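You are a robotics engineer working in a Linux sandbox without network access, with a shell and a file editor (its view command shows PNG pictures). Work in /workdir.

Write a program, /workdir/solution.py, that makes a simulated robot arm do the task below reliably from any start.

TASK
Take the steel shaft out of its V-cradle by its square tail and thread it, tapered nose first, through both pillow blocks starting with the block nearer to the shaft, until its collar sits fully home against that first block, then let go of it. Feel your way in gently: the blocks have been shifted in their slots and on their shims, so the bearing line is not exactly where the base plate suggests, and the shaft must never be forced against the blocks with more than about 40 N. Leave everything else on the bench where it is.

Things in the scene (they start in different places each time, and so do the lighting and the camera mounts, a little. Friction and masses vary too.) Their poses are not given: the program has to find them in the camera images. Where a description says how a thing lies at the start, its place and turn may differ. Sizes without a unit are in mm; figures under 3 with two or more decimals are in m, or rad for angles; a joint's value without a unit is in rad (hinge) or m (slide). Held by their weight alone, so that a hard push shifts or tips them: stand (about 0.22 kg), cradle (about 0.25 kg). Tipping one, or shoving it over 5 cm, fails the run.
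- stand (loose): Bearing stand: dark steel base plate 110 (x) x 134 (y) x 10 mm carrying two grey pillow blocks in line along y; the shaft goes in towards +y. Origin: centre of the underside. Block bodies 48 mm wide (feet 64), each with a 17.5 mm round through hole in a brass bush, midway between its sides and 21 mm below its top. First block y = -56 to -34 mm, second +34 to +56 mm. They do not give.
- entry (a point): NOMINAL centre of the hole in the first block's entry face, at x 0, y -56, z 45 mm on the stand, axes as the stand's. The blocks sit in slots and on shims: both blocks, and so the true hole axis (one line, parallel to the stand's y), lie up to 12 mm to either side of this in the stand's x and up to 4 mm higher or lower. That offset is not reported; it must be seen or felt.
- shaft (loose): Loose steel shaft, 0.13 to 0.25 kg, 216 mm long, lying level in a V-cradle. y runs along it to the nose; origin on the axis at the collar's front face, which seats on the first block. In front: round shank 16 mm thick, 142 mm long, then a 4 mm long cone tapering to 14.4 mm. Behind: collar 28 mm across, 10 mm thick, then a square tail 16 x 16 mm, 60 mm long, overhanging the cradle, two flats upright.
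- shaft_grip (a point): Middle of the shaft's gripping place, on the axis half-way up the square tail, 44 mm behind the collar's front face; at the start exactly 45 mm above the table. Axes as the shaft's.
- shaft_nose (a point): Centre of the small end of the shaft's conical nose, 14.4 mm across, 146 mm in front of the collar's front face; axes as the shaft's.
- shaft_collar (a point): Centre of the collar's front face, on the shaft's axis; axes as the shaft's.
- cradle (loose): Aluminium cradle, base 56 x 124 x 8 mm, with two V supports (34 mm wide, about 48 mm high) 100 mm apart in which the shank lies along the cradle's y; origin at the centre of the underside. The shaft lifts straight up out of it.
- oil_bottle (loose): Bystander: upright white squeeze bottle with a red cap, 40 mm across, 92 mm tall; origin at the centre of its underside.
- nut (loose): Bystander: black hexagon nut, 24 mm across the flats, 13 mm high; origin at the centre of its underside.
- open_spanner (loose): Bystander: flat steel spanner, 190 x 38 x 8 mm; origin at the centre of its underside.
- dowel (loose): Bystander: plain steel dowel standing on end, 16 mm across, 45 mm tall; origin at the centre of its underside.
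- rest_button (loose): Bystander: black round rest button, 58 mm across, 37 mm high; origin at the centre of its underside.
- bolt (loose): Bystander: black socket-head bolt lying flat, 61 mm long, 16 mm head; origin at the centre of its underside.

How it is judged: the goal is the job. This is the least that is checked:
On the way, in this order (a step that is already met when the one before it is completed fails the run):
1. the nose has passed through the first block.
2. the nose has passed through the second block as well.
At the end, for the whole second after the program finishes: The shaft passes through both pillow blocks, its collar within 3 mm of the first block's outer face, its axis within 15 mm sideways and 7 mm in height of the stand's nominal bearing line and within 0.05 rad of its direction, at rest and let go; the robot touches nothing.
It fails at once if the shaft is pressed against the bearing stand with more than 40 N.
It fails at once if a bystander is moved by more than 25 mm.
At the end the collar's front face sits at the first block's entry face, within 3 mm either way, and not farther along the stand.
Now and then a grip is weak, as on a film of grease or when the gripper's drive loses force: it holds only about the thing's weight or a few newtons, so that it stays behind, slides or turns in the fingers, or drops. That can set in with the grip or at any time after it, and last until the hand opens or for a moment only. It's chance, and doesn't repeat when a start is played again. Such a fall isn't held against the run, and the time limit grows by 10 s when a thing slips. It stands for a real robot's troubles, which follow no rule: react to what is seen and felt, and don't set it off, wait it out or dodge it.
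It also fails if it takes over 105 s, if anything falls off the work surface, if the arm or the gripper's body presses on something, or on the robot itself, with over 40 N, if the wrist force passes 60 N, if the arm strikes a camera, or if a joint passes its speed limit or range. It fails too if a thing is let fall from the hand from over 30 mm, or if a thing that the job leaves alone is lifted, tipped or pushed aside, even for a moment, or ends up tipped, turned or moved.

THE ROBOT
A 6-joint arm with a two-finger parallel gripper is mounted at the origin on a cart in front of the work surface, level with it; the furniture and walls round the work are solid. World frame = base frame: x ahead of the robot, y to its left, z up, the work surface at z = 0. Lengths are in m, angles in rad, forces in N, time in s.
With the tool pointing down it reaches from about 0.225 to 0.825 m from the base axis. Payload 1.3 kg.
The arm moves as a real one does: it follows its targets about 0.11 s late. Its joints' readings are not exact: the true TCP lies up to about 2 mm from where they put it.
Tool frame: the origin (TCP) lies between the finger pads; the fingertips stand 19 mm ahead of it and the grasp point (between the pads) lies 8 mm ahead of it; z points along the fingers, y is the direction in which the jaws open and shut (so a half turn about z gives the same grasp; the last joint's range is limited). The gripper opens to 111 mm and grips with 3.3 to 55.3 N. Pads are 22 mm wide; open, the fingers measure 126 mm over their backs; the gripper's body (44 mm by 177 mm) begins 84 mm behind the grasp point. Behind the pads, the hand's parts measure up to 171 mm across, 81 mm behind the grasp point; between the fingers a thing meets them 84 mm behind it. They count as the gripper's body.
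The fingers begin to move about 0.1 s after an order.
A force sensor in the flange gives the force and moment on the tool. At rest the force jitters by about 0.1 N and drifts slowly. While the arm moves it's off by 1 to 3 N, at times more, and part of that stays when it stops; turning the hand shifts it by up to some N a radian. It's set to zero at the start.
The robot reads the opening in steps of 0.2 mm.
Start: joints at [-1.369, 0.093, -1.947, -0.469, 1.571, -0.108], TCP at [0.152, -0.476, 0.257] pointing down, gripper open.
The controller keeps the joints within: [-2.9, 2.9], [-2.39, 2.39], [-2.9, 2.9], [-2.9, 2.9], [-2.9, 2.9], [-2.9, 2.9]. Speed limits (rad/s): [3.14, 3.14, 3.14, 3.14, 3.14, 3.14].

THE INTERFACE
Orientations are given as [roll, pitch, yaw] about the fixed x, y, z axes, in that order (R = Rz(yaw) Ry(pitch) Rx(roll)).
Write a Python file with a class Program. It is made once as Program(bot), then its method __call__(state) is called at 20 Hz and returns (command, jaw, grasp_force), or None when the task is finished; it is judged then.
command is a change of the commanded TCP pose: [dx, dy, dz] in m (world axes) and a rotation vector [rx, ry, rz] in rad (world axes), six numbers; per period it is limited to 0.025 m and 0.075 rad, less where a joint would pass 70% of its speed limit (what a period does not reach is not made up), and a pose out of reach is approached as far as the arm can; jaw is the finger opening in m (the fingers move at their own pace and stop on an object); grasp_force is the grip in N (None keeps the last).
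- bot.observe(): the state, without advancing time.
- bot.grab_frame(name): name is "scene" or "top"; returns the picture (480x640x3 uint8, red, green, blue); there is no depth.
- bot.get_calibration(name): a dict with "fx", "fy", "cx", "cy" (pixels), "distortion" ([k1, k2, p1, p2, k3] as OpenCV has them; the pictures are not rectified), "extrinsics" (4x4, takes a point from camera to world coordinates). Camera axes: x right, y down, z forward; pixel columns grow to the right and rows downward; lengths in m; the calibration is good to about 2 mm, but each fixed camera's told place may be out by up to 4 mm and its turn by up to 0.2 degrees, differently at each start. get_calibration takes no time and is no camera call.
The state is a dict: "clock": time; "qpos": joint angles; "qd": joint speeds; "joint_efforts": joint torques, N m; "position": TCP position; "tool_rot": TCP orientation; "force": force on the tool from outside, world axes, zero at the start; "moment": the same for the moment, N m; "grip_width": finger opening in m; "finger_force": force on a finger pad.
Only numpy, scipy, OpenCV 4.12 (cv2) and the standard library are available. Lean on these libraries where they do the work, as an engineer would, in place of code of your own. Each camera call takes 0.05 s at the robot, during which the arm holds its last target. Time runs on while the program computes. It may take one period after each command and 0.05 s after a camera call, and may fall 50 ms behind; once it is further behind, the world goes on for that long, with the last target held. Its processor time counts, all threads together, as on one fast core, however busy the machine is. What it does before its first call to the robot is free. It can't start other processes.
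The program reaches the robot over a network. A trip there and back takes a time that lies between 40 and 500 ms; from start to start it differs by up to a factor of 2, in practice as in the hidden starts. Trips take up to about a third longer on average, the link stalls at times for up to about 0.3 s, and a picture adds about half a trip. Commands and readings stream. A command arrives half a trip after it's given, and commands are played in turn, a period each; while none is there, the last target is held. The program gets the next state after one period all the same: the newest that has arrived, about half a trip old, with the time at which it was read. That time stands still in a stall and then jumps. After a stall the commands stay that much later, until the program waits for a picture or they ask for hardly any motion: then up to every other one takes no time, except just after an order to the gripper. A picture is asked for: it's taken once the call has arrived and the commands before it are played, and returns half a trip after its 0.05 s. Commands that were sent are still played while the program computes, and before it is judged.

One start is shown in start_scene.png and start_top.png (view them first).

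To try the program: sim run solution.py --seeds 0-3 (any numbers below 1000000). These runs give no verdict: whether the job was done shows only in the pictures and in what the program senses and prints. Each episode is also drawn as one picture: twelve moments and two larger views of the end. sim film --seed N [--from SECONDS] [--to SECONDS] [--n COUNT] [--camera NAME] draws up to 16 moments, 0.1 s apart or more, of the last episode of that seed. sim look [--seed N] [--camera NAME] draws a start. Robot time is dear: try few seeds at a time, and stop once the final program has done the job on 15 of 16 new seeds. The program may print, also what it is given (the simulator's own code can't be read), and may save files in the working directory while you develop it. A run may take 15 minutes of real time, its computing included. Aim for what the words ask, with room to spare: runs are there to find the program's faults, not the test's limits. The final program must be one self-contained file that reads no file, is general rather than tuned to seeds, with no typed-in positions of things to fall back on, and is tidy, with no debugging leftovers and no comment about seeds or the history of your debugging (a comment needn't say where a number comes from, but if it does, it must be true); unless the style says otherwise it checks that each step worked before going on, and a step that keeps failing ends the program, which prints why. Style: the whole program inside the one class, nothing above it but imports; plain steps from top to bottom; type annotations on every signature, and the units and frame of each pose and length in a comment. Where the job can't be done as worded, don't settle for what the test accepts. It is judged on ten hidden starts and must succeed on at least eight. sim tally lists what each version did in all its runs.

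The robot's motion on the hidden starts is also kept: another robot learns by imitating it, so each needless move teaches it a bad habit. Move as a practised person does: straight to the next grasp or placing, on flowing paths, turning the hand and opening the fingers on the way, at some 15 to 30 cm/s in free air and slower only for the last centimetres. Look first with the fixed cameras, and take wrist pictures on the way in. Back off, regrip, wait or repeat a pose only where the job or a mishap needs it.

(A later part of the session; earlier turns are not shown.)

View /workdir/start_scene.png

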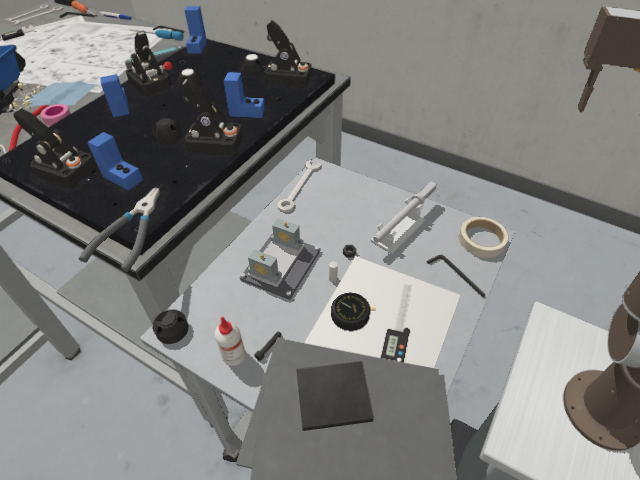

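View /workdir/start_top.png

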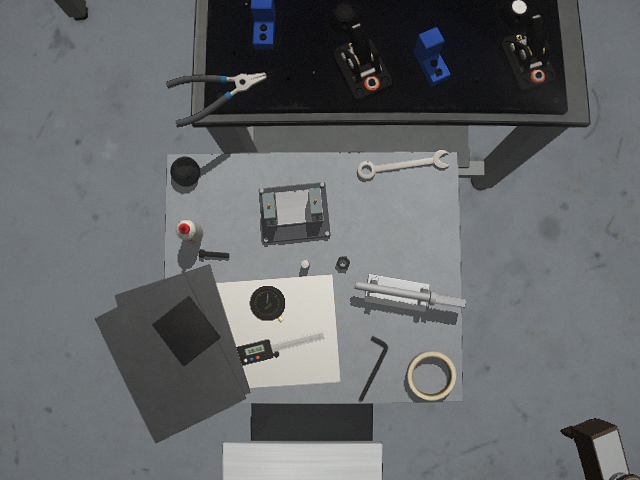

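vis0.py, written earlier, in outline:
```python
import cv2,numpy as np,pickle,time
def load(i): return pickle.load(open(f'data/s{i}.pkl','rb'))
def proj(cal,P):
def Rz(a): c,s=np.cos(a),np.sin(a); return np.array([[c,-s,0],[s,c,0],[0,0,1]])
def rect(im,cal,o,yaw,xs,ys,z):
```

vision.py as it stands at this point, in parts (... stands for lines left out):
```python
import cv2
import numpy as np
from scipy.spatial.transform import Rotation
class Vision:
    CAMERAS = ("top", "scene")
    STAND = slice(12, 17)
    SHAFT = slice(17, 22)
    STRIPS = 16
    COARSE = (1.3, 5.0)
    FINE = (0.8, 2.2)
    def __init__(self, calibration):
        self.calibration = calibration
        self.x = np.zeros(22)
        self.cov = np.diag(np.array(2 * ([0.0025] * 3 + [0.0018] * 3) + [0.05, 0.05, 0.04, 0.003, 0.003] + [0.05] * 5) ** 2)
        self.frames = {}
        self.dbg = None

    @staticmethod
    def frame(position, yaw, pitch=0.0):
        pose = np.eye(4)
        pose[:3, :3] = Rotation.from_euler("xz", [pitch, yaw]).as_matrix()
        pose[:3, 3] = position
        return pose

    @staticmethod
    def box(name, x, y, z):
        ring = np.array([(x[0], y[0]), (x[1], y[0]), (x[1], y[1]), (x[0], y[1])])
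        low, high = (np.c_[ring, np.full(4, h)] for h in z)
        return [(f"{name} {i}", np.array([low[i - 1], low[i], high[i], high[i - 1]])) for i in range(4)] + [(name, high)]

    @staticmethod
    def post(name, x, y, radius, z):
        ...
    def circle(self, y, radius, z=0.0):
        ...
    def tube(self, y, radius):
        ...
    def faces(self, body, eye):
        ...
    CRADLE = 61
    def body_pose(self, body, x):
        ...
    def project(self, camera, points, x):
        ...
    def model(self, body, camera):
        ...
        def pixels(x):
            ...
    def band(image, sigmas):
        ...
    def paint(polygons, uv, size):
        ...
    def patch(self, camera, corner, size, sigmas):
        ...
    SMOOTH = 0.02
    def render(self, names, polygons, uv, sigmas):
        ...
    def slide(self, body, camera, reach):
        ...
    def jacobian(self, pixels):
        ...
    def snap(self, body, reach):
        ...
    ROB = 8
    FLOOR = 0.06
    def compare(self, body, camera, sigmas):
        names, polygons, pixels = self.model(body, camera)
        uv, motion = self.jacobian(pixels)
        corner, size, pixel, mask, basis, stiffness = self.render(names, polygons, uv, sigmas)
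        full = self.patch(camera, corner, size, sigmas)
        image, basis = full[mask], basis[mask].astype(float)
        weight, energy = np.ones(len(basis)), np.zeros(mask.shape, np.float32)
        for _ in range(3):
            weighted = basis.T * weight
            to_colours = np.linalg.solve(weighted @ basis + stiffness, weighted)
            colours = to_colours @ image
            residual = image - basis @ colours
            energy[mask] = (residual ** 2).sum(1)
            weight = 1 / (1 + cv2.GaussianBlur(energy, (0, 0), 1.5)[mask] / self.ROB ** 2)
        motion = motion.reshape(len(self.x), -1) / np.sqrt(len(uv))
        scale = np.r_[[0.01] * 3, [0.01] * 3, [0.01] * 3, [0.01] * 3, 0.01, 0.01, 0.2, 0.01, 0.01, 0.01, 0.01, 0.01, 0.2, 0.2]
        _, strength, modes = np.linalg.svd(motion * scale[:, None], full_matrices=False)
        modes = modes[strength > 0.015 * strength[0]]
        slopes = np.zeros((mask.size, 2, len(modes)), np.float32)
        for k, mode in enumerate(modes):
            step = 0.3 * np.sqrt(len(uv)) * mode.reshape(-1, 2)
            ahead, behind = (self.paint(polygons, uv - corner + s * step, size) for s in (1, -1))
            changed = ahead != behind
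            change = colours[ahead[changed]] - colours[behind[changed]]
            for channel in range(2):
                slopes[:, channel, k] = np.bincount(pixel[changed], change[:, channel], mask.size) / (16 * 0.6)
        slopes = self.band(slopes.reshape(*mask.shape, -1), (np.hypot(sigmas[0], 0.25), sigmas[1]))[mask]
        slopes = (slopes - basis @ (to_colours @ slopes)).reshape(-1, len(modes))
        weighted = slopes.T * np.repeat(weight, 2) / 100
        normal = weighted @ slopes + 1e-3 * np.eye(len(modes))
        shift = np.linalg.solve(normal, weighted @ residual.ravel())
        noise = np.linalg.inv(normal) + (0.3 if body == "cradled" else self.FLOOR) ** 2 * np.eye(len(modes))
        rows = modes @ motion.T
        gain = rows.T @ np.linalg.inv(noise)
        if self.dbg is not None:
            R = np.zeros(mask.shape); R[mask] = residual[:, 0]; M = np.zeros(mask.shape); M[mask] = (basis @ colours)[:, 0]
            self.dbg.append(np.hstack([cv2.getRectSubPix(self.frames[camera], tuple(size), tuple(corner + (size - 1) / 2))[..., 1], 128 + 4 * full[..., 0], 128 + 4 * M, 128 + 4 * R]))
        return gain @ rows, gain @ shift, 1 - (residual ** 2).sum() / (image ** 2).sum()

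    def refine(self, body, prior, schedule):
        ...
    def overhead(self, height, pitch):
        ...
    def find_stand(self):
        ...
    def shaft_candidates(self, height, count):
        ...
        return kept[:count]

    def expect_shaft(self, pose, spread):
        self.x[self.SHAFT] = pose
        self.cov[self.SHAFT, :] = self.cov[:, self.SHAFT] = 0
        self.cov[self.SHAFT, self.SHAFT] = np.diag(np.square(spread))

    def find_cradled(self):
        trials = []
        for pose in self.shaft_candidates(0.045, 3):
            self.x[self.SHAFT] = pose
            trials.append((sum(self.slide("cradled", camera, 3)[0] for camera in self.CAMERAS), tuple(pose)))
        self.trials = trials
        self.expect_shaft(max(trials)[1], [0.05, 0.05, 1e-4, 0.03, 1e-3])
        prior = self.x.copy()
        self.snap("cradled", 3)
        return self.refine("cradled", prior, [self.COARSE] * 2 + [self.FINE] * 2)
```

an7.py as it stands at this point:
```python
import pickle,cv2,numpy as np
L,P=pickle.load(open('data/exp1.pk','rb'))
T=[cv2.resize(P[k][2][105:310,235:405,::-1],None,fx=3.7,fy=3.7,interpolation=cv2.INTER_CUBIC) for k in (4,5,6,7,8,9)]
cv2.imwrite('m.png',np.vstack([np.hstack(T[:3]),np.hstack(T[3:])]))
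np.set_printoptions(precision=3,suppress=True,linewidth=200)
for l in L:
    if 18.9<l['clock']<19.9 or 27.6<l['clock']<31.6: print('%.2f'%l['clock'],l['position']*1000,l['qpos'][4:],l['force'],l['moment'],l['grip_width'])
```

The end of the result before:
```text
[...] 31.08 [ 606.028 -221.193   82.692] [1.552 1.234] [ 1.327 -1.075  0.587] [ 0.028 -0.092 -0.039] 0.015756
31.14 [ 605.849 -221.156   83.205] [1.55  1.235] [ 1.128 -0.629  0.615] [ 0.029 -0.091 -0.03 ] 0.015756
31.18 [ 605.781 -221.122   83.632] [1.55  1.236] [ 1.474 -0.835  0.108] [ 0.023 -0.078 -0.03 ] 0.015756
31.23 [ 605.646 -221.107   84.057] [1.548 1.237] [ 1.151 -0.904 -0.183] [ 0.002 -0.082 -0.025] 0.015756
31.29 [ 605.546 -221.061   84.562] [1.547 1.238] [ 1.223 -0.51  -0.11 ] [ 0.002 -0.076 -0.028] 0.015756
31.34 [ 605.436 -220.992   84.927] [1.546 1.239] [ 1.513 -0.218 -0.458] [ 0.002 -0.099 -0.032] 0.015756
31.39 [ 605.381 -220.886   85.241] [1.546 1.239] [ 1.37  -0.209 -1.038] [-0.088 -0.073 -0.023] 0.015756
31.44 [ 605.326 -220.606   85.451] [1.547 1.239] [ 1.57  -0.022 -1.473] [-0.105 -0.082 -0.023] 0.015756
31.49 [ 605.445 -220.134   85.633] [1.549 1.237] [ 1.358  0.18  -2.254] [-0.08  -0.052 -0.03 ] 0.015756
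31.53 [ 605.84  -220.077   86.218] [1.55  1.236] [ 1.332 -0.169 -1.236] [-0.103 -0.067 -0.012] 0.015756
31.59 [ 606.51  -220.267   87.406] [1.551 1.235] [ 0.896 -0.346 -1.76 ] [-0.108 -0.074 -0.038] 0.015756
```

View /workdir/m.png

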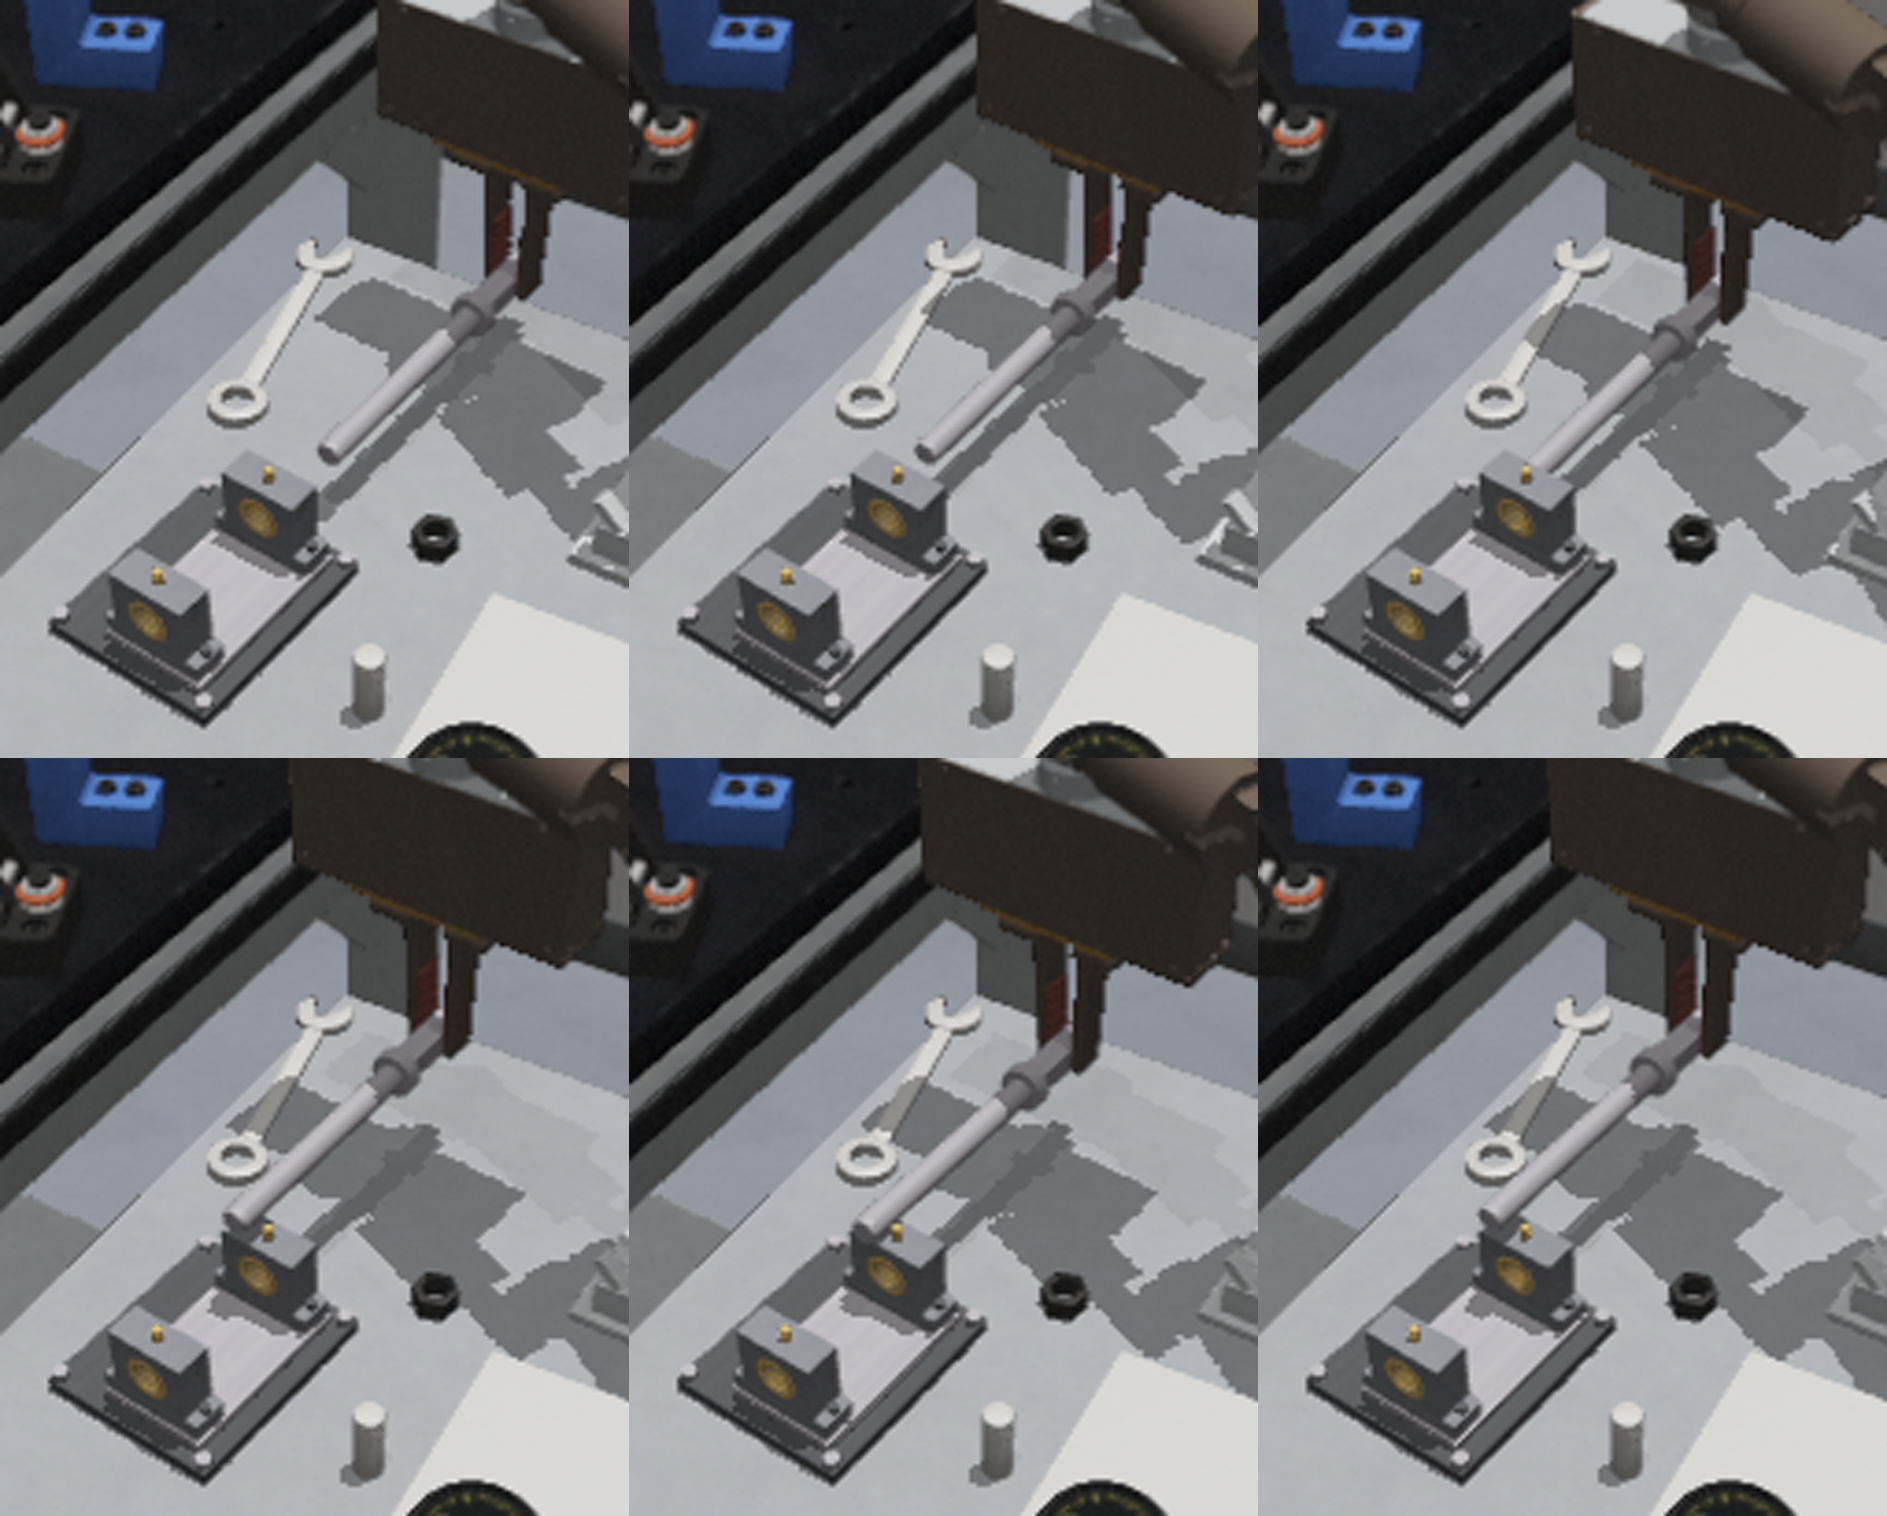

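```bash
cd /workdir; cat > an8.py <<'E'
from vis0 import *
d=load(0)
a=cv2.resize(d['scene'][0][40:320,90:390,::-1],None,fx=4,fy=4,interpolation=cv2.INTER_CUBIC)
b=cv2.resize(d['top'][0][60:200,140:620,::-1],None,fx=4,fy=4,interpolation=cv2.INTER_CUBIC)
g=lambda x:(255*(x/255)**.6).astype(np.uint8)
cv2.imwrite('m.png',g(np.vstack([np.pad(a,((0,0),(0,720),(0,0))),b])))
E
python3 an8.py
```

View /workdir/m.png

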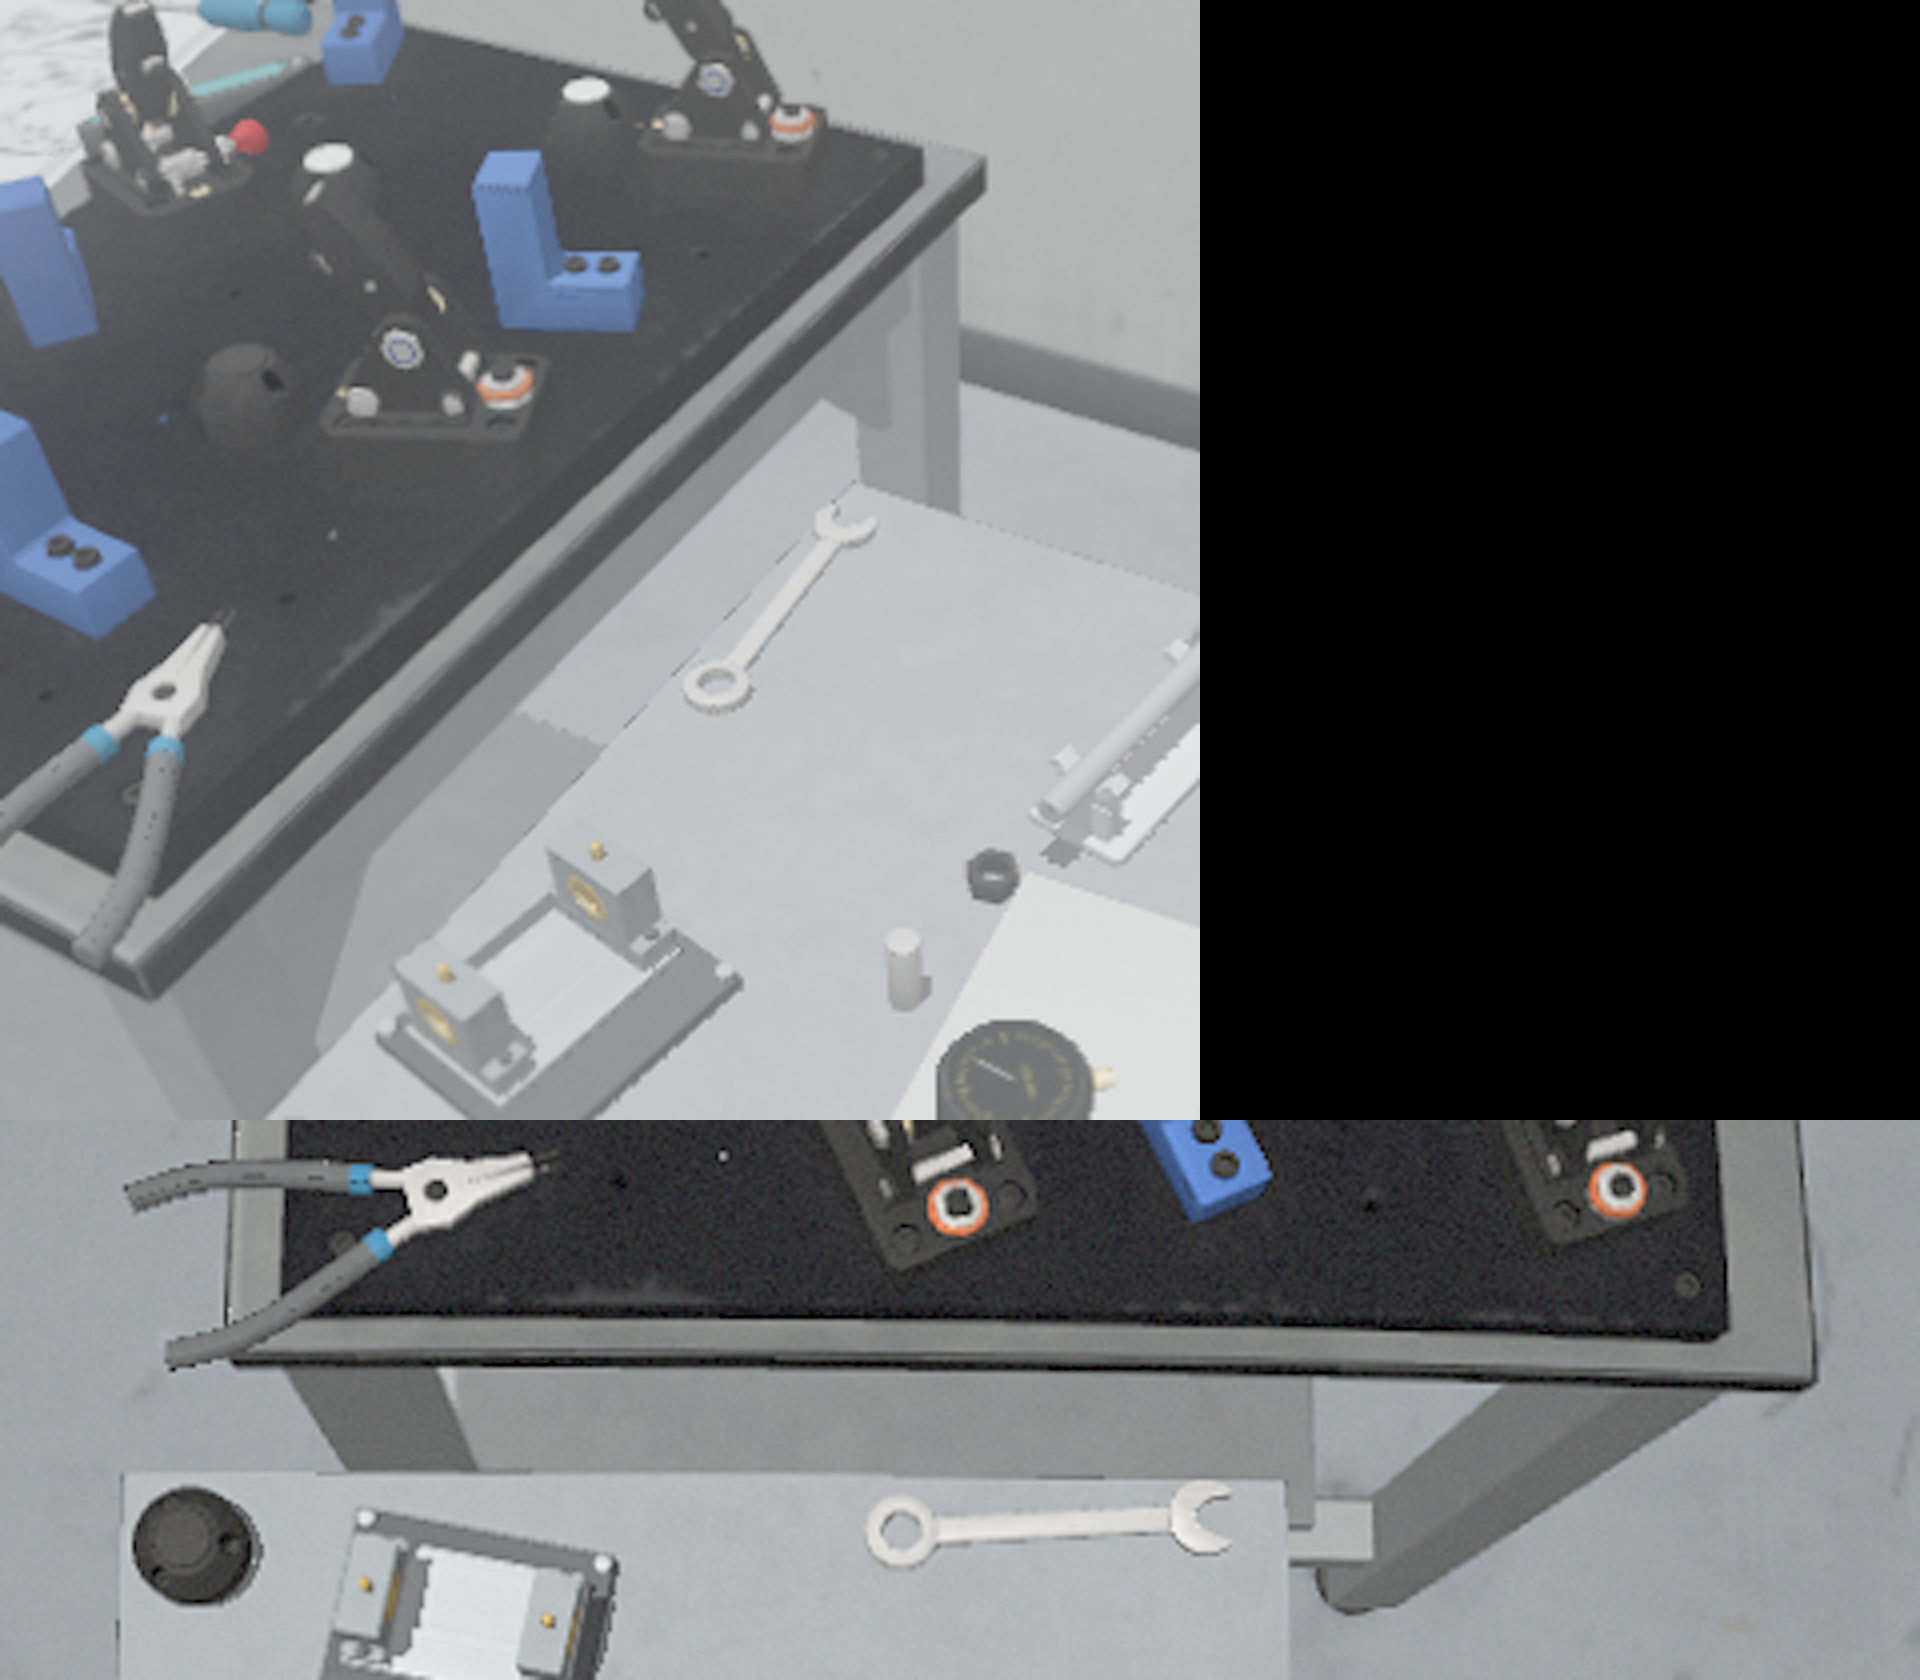

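```bash
cd /workdir; cat > an8.py <<'E'
from vis0 import *
from scipy.optimize import least_squares
d=load(0)
for s,t in (((985,157),(1812,1376)),((135,965),(228,1350)),((922,150),(1725,1330)),((858,482),(1284,1480))):
    s=np.array(s)/4-.5+(90,40); t=(np.array(t)-(0,1120))/4-.5+(140,60)
    r=least_squares(lambda P:np.r_[proj(d['cal_scene'],P)-s,proj(d['cal_top'],P)-t],[.7,0,0]); print(r.x,r.fun)
print(back(d['cal_top'],[(170.5,148.5)],0))
E
python3 an8.py
```

```text
[ 0.77629009 -0.57699881  0.08456328] [-2.4266304  -0.09377769  0.79802625  1.58811211]
[0.77884761 0.20705142 0.08298086] [-1.58397085  0.07493183  1.3724687   1.32446812]
[ 0.79129659 -0.51977283  0.11273455] [-1.81451901 -0.06249097  0.62876205  1.19276594]
[ 0.73412484 -0.32152925 -0.00439688] [-2.79541335 -0.08146474  1.11423243  2.01684014]
[[0.73699489 0.27725101 0.        ]]
```

```bash
cd /workdir; cat > solution.py <<'E'
from collections import deque
from collections.abc import Callable, Generator
from typing import Any

import cv2
import numpy as np
from scipy.interpolate import BSpline
from scipy.spatial.transform import Rotation


class Program:
    """Takes the shaft from its cradle and threads it through both pillow blocks.

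    Lengths are in m, angles in rad, forces in N and times in s, unless a comment says otherwise.
    A pose is a 4x4 matrix that takes points from the frame it describes to the world frame.
      shaft frame: origin at the centre of the collar's front face, y towards the nose, z up
      bore frame:  origin at the centre of the first block's entry hole, y into the blocks, z up
      depth:       y of the shaft's nose in the bore frame
    """

    Steps = Generator[tuple, None, Any]
    Faces = list[tuple[str, np.ndarray]]
    Polygons = list[tuple[int, slice]]

    PERIOD = 0.05

    # The arm: start joints (rad), link lengths (m), and its servos' dry friction as a following error (rad).
    START_JOINTS = np.array([-1.3693, 0.0931, -1.9465, -0.4685, 1.5710, -0.1076])
    BASE, UPPER_ARM, FOREARM, WRIST, SIDE_STEP, TOOL = 0.20605, 0.41059, 0.33732, 0.15819, 0.0537, 0.20485
    FRICTION = np.array([0.0, 0.0070, 0.0054, 0.0024, 0.0, 0.0])
    INTEGRAL_TIME = 0.3

    # The shaft (m, shaft frame) and the hand on it.
    NOSE = 0.146
    GRIP_POINT = np.array([0.0, -0.040, 0.0])
    TCP_ABOVE_GRIP = 0.008
    JAW_OPEN = 0.046
    GRIP_FORCE = 55.0

    # Depths (m, bore frame): where the nose waits to be photographed, and the entry faces of the two blocks.
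    HOVER = -0.030
    GATES = (0.0, 0.090)
    CARRY_HEIGHT = 0.088  # m, world z of the shaft's axis: clear of the cradle, the dowel and the blocks

    # The estimate self.x (m and rad, world frame): each camera's error in place and turn (2 x 6),
    # the stand's x, y, yaw and its blocks' sideways and upward shift, the shaft's x, y, z, yaw, pitch.
    CAMERAS = ("top", "scene")
    STAND, SHAFT = slice(12, 17), slice(17, 22)
    COARSE, FINE = (1.3, 5.0), (0.8, 2.2)  # band-pass widths, pixels
    FIT_ERROR = {"stand": (0.06, 0.06), "cradled": (0.3, 0.3), "held": (0.1, 0.3), "loose": (0.2, 0.3)}  # pixels, per camera
    STRIPS = 16  # facets round a cylinder

    def __init__(self, bot: Any) -> None:
        self.bot = bot
        self.state: dict = {}
        self.wrenches: deque = deque(maxlen=40)  # latest force and moment readings (N, N m, world axes)
        self.jaw, self.grip_force = 0.111, self.GRIP_FORCE
        self.joints = self.START_JOINTS.copy()
        self.target = self.forward(self.joints)  # TCP pose wanted, world frame
        self.sent = self.target.copy()  # TCP pose commanded, friction allowance included, world frame
        self.sliding, self.allowance = np.zeros(6), np.zeros(6)
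        self.in_hand = np.eye(4)  # shaft pose in the tool frame
        self.unloaded = np.zeros(6)  # wrench with the hand empty
        self.turned = False  # whether the shaft enters from the fitted stand's +y end
        self.calibration = {name: bot.get_calibration(name) for name in self.CAMERAS}
        self.frames: dict[str, np.ndarray] = {}
        self.x = np.zeros(22)
        self.cov = np.diag(np.square(2 * ([0.0025] * 3 + [0.0018] * 3) + [0.05, 0.05, 0.04, 0.003, 0.003] + [0.05] * 5))
        self.steps = self.job()

    def __call__(self, state: dict) -> tuple | None:
        self.state = state
        self.wrenches.append(np.r_[state["force"], state["moment"]])
        try:
            return next(self.steps, None)
        except RuntimeError as reason:
            print(f"Stopped: {reason}")
            return None

    # ------------------------------------------------------------------ the job

    def job(self) -> Steps:
        self.look()
        self.find_stand()
        self.find_cradled_shaft()
        self.turned = np.linalg.solve(self.body_pose("stand", self.x), np.r_[self.x[17:20], 1])[1] > 0
        yield from self.grasp()
        yield from self.carry()
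        self.check_hold()
        yield from self.thread()
        yield from self.let_go()

    def grasp(self) -> Steps:
        """Comes down on the shaft's tail and grips it. Returns whether the tail is between the pads."""
        shaft = self.body_pose("shaft", self.x)
        goal = shaft @ self.frame(self.GRIP_POINT + [0, 0, self.TCP_ABOVE_GRIP], -np.pi / 2) @ np.diag([1.0, -1, -1, 1])
        self.jaw, self.grip_force = self.JAW_OPEN, self.GRIP_FORCE
        above = goal[:3, 3] + [0, 0, 0.075]
        yield from self.glide([above, (above + goal[:3, 3]) / 2], goal)
        yield from self.rest(0.15)
        self.jaw = 0.0
        for _ in range(40):
            if self.state["grip_width"] > 0.03:
                self.unloaded = self.wrench(4)
            yield self.command(self.target)
            if self.state["finger_force"] > 2 and self.state["grip_width"] < 0.025:
                break
        yield from self.rest(0.1)
        # The pads centre the tail and square it up; its height and pitch stay as they were.
        seen = np.linalg.solve(self.hand(), shaft)
        along = seen[:3, 1] * [1, 0, 1] / np.hypot(seen[0, 1], seen[2, 1])
        self.in_hand[:3] = np.c_[[0, -1, 0], along, np.cross([0, -1, 0], along), seen[:3, 3] * [1, 0, 1]]
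        return self.gripping()

    def carry(self) -> Steps:
        """Lifts the shaft, swings it onto the bearing line and brings its nose up to the first block."""
        goal = self.hand_at(self.HOVER)
        start, end, ahead = self.target[:3, 3], goal[:3, 3], self.bore()[:3, 1]
        lift = np.array([0, 0, self.CARRY_HEIGHT - (self.target @ self.in_hand)[2, 3]])
        behind = np.r_[(end - 0.03 * ahead)[:2], (start + lift)[2]]
        forward = max((behind - start) @ ahead, 0) * ahead
        across = start + lift + 0.7 * (behind - forward - start - lift)
        yield from self.glide([start + 0.6 * lift, start + lift, across, behind, end - 0.012 * ahead], goal, turn=(0.25, 0.8))
        yield from self.rest(0.15)

    def check_hold(self) -> bool:
        self.look()
        hand = self.hand()
        expected = self.shaft_numbers(hand @ self.in_hand)
        self.expect_shaft(expected, [0.003, 0.003, 0.0005, 0.01, 0.003])
        prior = self.x.copy()
        self.snap("held", 4)
        self.fits = self.refine("held", prior, [self.COARSE, self.FINE, self.FINE, self.FINE])
        self.x[[19, 21]] = expected[[2, 4]]
        self.in_hand = np.linalg.solve(hand, self.body_pose("held", self.x))
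        return True

    def thread(self) -> Steps:
        self.aim = np.zeros(2)
        return (yield from self.push())

    def push(self) -> Steps:
        """Feeds the shaft along the bore, giving way sideways, until it meets resistance."""
        axes = self.bore()[:3, :3]
        start, depth, speed = self.target, self.depth(self.target), 0.0
        first = depth
        free = self.wrench(6)
        for tick in range(500):
            reached = self.depth(self.hand())
            if reached < -0.003:
                free = self.wrench(10)
            force = (self.wrench(2) - free)[:3] @ axes
            stops = [gate for gate in self.GATES if reached < gate + 0.002] + [self.NOSE]
            gap = stops[0] - 0.002 - depth
            if -force[1] > (1.8 if reached > stops[0] - 0.004 else 5.0) or reached > self.NOSE + 0.025:
                break
            if reached > 0:
                side = (self.wrench(4) - free)[:3] @ axes
                self.aim += np.clip(0.001 * (side - np.clip(side, -0.6, 0.6))[[0, 2]], -0.002, 0.002) * self.PERIOD
            creep = 0.005 if stops[0] == self.NOSE else 0.007
            speed = min(0.05, speed + 0.08 * self.PERIOD, np.sqrt(creep ** 2 + 2 * 0.05 * max(gap, 0)))
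            depth += speed * self.PERIOD
            begun = start.copy()
            begun[:3, 3] += (depth - first) * axes[:, 1]
            yield self.command(self.between(begun, self.hand_at(depth, *self.aim), self.ease(tick / 10)))
        self.felt = force
        yield self.command(self.hand_at(min(depth, reached + 0.001), *self.aim))
        return reached

    def let_go(self) -> Steps:
        yield from self.rest(0.2)
        self.jaw = self.JAW_OPEN
        for _ in range(30):
            yield self.command(self.target)
            if self.state["grip_width"] > 0.03:
                break
        goal = self.target.copy()
        up = goal[:3, 3] + [0, 0, 0.06]
        goal[:3, 3] = up + [0, 0, 0.02] - 0.06 * (self.target @ self.in_hand)[:3, 1]
        yield from self.glide([up], goal)

    def feel_height(self) -> Steps:
        """Lays the nose on top of the first block. Returns the height (m, bore frame) at which it meets the hole."""
        side, depth, top = -0.013, 0.010, 0.029  # m, bore frame: beside the grease nipple, axis 29 mm above the hole's
        points = [self.hand_at(-0.015, side, z)[:3, 3] for z in (top / 2, top + 0.009)]
        yield from self.glide(points, self.hand_at(depth, side, top + 0.005), speed=0.1)
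        yield from self.rest(0.2)
        free, axes = self.wrench(4), self.bore()[:3, :3]
        for z in np.arange(top + 0.005, top - 0.009, -0.005 * self.PERIOD):
            yield self.command(self.hand_at(depth, side, z))
            moment = (self.wrench(2) - free)[3:] @ axes[:, 0]
            if moment > 0.1:
                nose = np.linalg.solve(self.bore(), self.hand() @ self.in_hand @ [0, self.NOSE, 0, 1])
                height = nose[2] + moment / 130 - top
                break
        else:
            raise RuntimeError("the first block is not where the cameras put it")
        points = [self.hand_at(d, side, top + 0.009 + height)[:3, 3] for d in (depth, -0.02)]
        yield from self.glide(points + [self.hand_at(-0.03, 0, height)[:3, 3]], self.hand_at(-0.02, 0, height), speed=0.1)
        return height

    # ------------------------------------------------------------------ what the hand knows

    def hand(self) -> np.ndarray:
        """The measured TCP pose, world frame."""
        pose = np.eye(4)
        pose[:3] = np.c_[Rotation.from_euler("xyz", self.state["tool_rot"]).as_matrix(), self.state["position"]]
        return pose

    def wrench(self, count: int) -> np.ndarray:
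        """The mean of the last readings of force (N) and moment (N m), world axes."""
        return np.mean(list(self.wrenches)[-count:], axis=0)

    def gripping(self) -> bool:
        return 0.013 < self.state["grip_width"] < 0.025

    def bore(self) -> np.ndarray:
        """The pose of the bore frame, world frame."""
        entry = [self.x[15], 0.056 if self.turned else -0.056, 0.045 + self.x[16]]  # m, stand frame
        return self.body_pose("stand", self.x) @ self.frame(entry, np.pi * self.turned)

    def hand_at(self, depth: float, side: float = 0.0, height: float = 0.0) -> np.ndarray:
        """The TCP pose (world frame) that holds the shaft parallel to the bore, its nose at the given place (m, bore frame)."""
        return self.bore() @ self.frame([side, depth - self.NOSE, height]) @ np.linalg.inv(self.in_hand)

    def depth(self, hand: np.ndarray) -> float:
        """The depth (m) of the held shaft for a TCP pose in the world frame."""
        return np.linalg.solve(self.bore(), hand @ self.in_hand @ [0, self.NOSE, 0, 1])[1]

    # ------------------------------------------------------------------ moving

    def glide(self, via: list[np.ndarray], goal: np.ndarray, speed: float = 0.28, turn: tuple = (0.0, 0.85)) -> Steps:
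        """Moves the TCP to a pose on a curve shaped by the via points (m, world frame), turning over the given share of it."""
        start = self.target
        points = np.array([start[:3, 3], *via, goal[:3, 3]])
        curve = BSpline(np.r_[0, 0, np.linspace(0, 1, len(points) - 1), 1, 1], points, 2)(np.linspace(0, 1, 300))
        arc = np.r_[0, np.cumsum(np.linalg.norm(np.diff(curve, axis=0), axis=1))]
        angle = Rotation.from_matrix(goal[:3, :3] @ start[:3, :3].T).magnitude()
        speed_up, slow_down = 0.6, 0.9  # s
        duration = max(arc[-1] / speed, angle / 0.6) + (speed_up + slow_down) / 2
        times = np.linspace(0, duration, int(duration / self.PERIOD) + 2)[1:-1]
        pace = np.cumsum(self.ease(times / speed_up) * self.ease((duration - times) / slow_down))
        for share in pace / pace[-1]:
            pose = self.between(start, goal, self.ease((share - turn[0]) / (turn[1] - turn[0])))
            pose[:3, 3] = [np.interp(share * arc[-1], arc, column) for column in curve.T]
            yield self.command(pose)

    def rest(self, duration: float) -> Steps:
        for _ in range(round(duration / self.PERIOD)):
            yield self.command(self.target)

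    def command(self, pose: np.ndarray) -> tuple:
        """One period's order towards a TCP pose (world frame).

        A joint that reverses would stick until its servo's integrator has crossed the friction band,
        so it is given that band as an extra lead which fades at the integrator's rate.
        """
        joints = self.inverse(pose)
        sliding = np.clip(self.sliding + (joints - self.joints) / 1e-4, -1, 1)
        self.allowance = self.allowance * np.exp(-self.PERIOD / self.INTEGRAL_TIME) + self.FRICTION * (sliding - self.sliding)
        sent = self.forward(joints + self.allowance)
        step = np.r_[sent[:3, 3] - self.sent[:3, 3], Rotation.from_matrix(sent[:3, :3] @ self.sent[:3, :3].T).as_rotvec()]
        self.target, self.joints, self.sliding, self.sent = pose, joints, sliding, sent
        return step, self.jaw, self.grip_force

    def forward(self, q: np.ndarray) -> np.ndarray:
        """The TCP pose (world frame) for joint angles (rad)."""
        slopes = np.cumsum([q[1], -q[2], q[3]])
        links = np.array([self.UPPER_ARM, self.FOREARM, self.WRIST])
        pose = self.frame([links @ np.sin(slopes), self.SIDE_STEP, self.BASE + links @ np.cos(slopes)])
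        pose[:3, :3] = Rotation.from_euler("YXZ", [slopes[2] - np.pi / 2, q[4] - np.pi / 2, -q[5]]).as_matrix() * [1, -1, -1]
        return self.frame([0, 0, 0], q[0]) @ pose @ self.frame([0, 0, self.TOOL])

    def inverse(self, pose: np.ndarray) -> np.ndarray:
        """The joint angles (rad, elbow up) for a TCP pose (world frame)."""
        x, y, z = pose[:3, 3] - self.TOOL * pose[:3, 2]
        swing = np.arctan2(y, x) - np.arcsin(self.SIDE_STEP / np.hypot(x, y))
        tilt, lean, twist = Rotation.from_matrix((self.frame([0, 0, 0], -swing) @ pose)[:3, :3] * [1, -1, -1]).as_euler("YXZ")
        out = np.sqrt(x * x + y * y - self.SIDE_STEP ** 2) - self.WRIST * np.cos(tilt)
        up = z - self.BASE + self.WRIST * np.sin(tilt)
        cosine = (out ** 2 + up ** 2 - self.UPPER_ARM ** 2 - self.FOREARM ** 2) / (2 * self.UPPER_ARM * self.FOREARM)
        if abs(cosine) > 1 or abs(twist) > 2.85:
            raise RuntimeError("the pose needed is out of the arm's reach")
        bend = np.arccos(cosine)
        shoulder = np.arctan2(out, up) - np.arctan2(self.FOREARM * np.sin(bend), self.UPPER_ARM + self.FOREARM * cosine)
        return np.array([swing, shoulder, -bend, tilt + np.pi / 2 - shoulder - bend, lean + np.pi / 2, -twist])

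    @staticmethod
    def frame(position: Any, yaw: float = 0.0, pitch: float = 0.0) -> np.ndarray:
        """A pose from a position (m), a turn about z and a rise of the y axis (rad)."""
        pose = np.eye(4)
        pose[:3, :3] = Rotation.from_euler("xz", [pitch, yaw]).as_matrix()
        pose[:3, 3] = position
        return pose

    @staticmethod
    def between(start: np.ndarray, end: np.ndarray, share: float) -> np.ndarray:
        """The pose a share of the way from one pose to another."""
        pose = start + share * (end - start)
        turn = Rotation.from_matrix(end[:3, :3] @ start[:3, :3].T).as_rotvec()
        pose[:3, :3] = Rotation.from_rotvec(share * turn).as_matrix() @ start[:3, :3]
        return pose

    @staticmethod
    def ease(share: Any) -> Any:
        return (1 - np.cos(np.pi * np.clip(share, 0, 1))) / 2

    @staticmethod
    def shaft_numbers(pose: np.ndarray) -> np.ndarray:
        """A shaft pose as x, y, z (m), yaw and pitch (rad), world frame."""
        return np.r_[pose[:3, 3], np.arctan2(-pose[0, 1], pose[1, 1]), np.arcsin(pose[2, 1])]

    # ------------------------------------------------------------------ finding things

    def look(self) -> None:
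        self.frames = {name: self.bot.grab_frame(name) for name in reversed(self.CAMERAS)}
        self.state = self.bot.observe()

E
python3 - <<'E'
s=open('/workdir/vision.py').read()
body=s[s.index("    @staticmethod\n    def box("):]
body=body.replace('(0.3 if body == "cradled" else self.FLOOR)','self.FIT_ERROR[body][self.CAMERAS.index(camera)]').replace("def find_cradled(","def find_cradled_shaft(")
open('/workdir/solution.py','a').write("    dbg = None\n"+body)
E
cat > dev_tail.py <<'E'

import pickle as _pk, time as _time
_Base=Program
class Program(_Base):
    def __init__(s,bot):
        super().__init__(bot); s.log=[]; s.pics=[]; s.tag='start'; s.notes={}
    def look(s):
        super().look(); s.pics.append(dict(tag=s.tag,frames=s.frames,state=s.state,x=s.x.copy(),cov=s.cov.copy(),in_hand=s.in_hand.copy()))
    def __call__(s,st):
        try: r=super().__call__(st)
        except Exception:
            import traceback; print(traceback.format_exc()); r=None
        s.log.append(dict(st,target=s.target.copy(),joints=s.joints.copy(),tag=s.tag,in_hand=s.in_hand.copy(),bore=s.bore(),unloaded=s.unloaded.copy()))
        if r is None:
            k='%.4f_%.4f'%tuple(s.calibration['top']['extrinsics'][:2,3])
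            _pk.dump(dict(log=s.log,pics=s.pics,cal=s.calibration,notes=s.notes,x=s.x),open('/workdir/runs/%s.pk'%k,'wb')); print('FILE',k)
        return r
def _wrap(n):
    f=getattr(_Base,n)
    def g(s,*a,**k):
        old=s.tag; s.tag=n; r=yield from f(s,*a,**k); s.tag=old
        print('%.1f %s -> %s'%(s.state['clock'],n,np.round(r*1000,2) if isinstance(r,float) else r)); return r
    setattr(Program,n,g)
import inspect as _i
for _n,_f in list(vars(_Base).items()):
    if _i.isgeneratorfunction(_f) and _n not in('job','glide','rest'): _wrap(_n)
np.set_printoptions(precision=2,suppress=True,linewidth=200)
E
cat > dev_cal.py <<'E'
def _job(s):
    s.look(); s.find_stand(); s.find_cradled_shaft(); print(s.x[12:]*1000)
    yield from s.grasp(); yield from s.carry()
    e=s.shaft_numbers(s.hand()@s.in_hand); s.check_hold(); print('held',(s.x[17:]-e)*1000,s.fits)
    h=yield from s.feel_height(); s.notes['h']=h
    s.aim=np.array([0,h]); yield from s.rest(.3)
    yield from s.push(); print(s.aim*1000,s.felt)
    yield from s.let_go(); s.look()
Program.job=_job
E
cat > run.sh <<'E'
#!/bin/bash
# run.sh seeds tag [extra]
mkdir -p runs; cat solution.py dev_tail.py $3 > dev.py
sim run dev.py --seeds $1 > log.txt; grep -v FILE log.txt
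awk -v t=$2 '/^seed [0-9]+:/{s=$2;gsub(":","",s)} /FILE/{system("mv runs/"$2".pk runs/"t s".pk")}' log.txt
E
chmod +x run.sh; python3 - <<'E'
from solution import *
class B:
    def get_calibration(s,n): return {}
p=Program(B()); print(p.target); q=np.array([-.5,.6,-1.7,-.8,1.5,1.1]); print(p.inverse(p.forward(q))-q)
import pickle; L,P=pickle.load(open('data/exp1.pk','rb')); p.state=L[300]; print(np.abs(p.hand()-p.forward(L[300]['qpos'])).max())
E
./run.sh 0-1 c dev_cal.py
```

```text
[[ 3.04197904e-01 -9.52608847e-01  1.38776710e-04  1.52166834e-01]
 [-9.52608816e-01 -3.04197844e-01  3.38291601e-04 -4.76409493e-01]
 [-2.80043996e-04 -2.35107514e-04 -9.99999933e-01  2.57556139e-01]
 [ 0.00000000e+00  0.00000000e+00  0.00000000e+00  1.00000000e+00]]
[ 0.00000000e+00  2.22044605e-16  0.00000000e+00 -3.33066907e-16
  0.00000000e+00  0.00000000e+00]
4.119968255444917e-16
seed 0: ran (17.07 s, 0.51 s of it while the program computed)
  peaks (forces smoothed over 0.04 s; joint_speed as a share of its limit): {'wrist_N': 5.72, 'joint_speed': 0.37}
  printed:
    [ 649.31   97.1  -198.12    7.58    3.1   460.25 -232.18   45.   -172.74    0.02]
    4.1 grasp -> True
    6.0 carry -> None
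    held [-0.18  2.75  0.26 -2.57  0.71] [0.81 0.57]
    11.2 feel_height -> 0.32
    13.4 push -> 0.08
    [0.   0.32] [ 0.03 -2.27  0.61]
    15.1 let_go -> None
seed 1: ran (23.73 s, 1.01 s of it while the program computed)
  peaks (forces smoothed over 0.04 s; joint_speed as a share of its limit): {'wrist_N': 4.71, 'joint_speed': 0.32}
  printed:
    [ 655.4    96.01  179.11   -4.98    0.16  432.9  -273.25   45.     74.35    0.  ]
    4.4 grasp -> True
    6.7 carry -> None
    held [ 0.83  6.73  1.61 13.89 -0.02] [0.62 0.35]
    12.1 feel_height -> -0.18
    19.9 push -> 148.89
    [-0.56 -0.2 ] [ 0.17 -1.88 -0.58]
    21.7 let_go -> None
seed 0 drawn, picture: /workdir/pics/film_19_0.png
seed 1 drawn, picture: /workdir/pics/film_19_1.png
2 run
```

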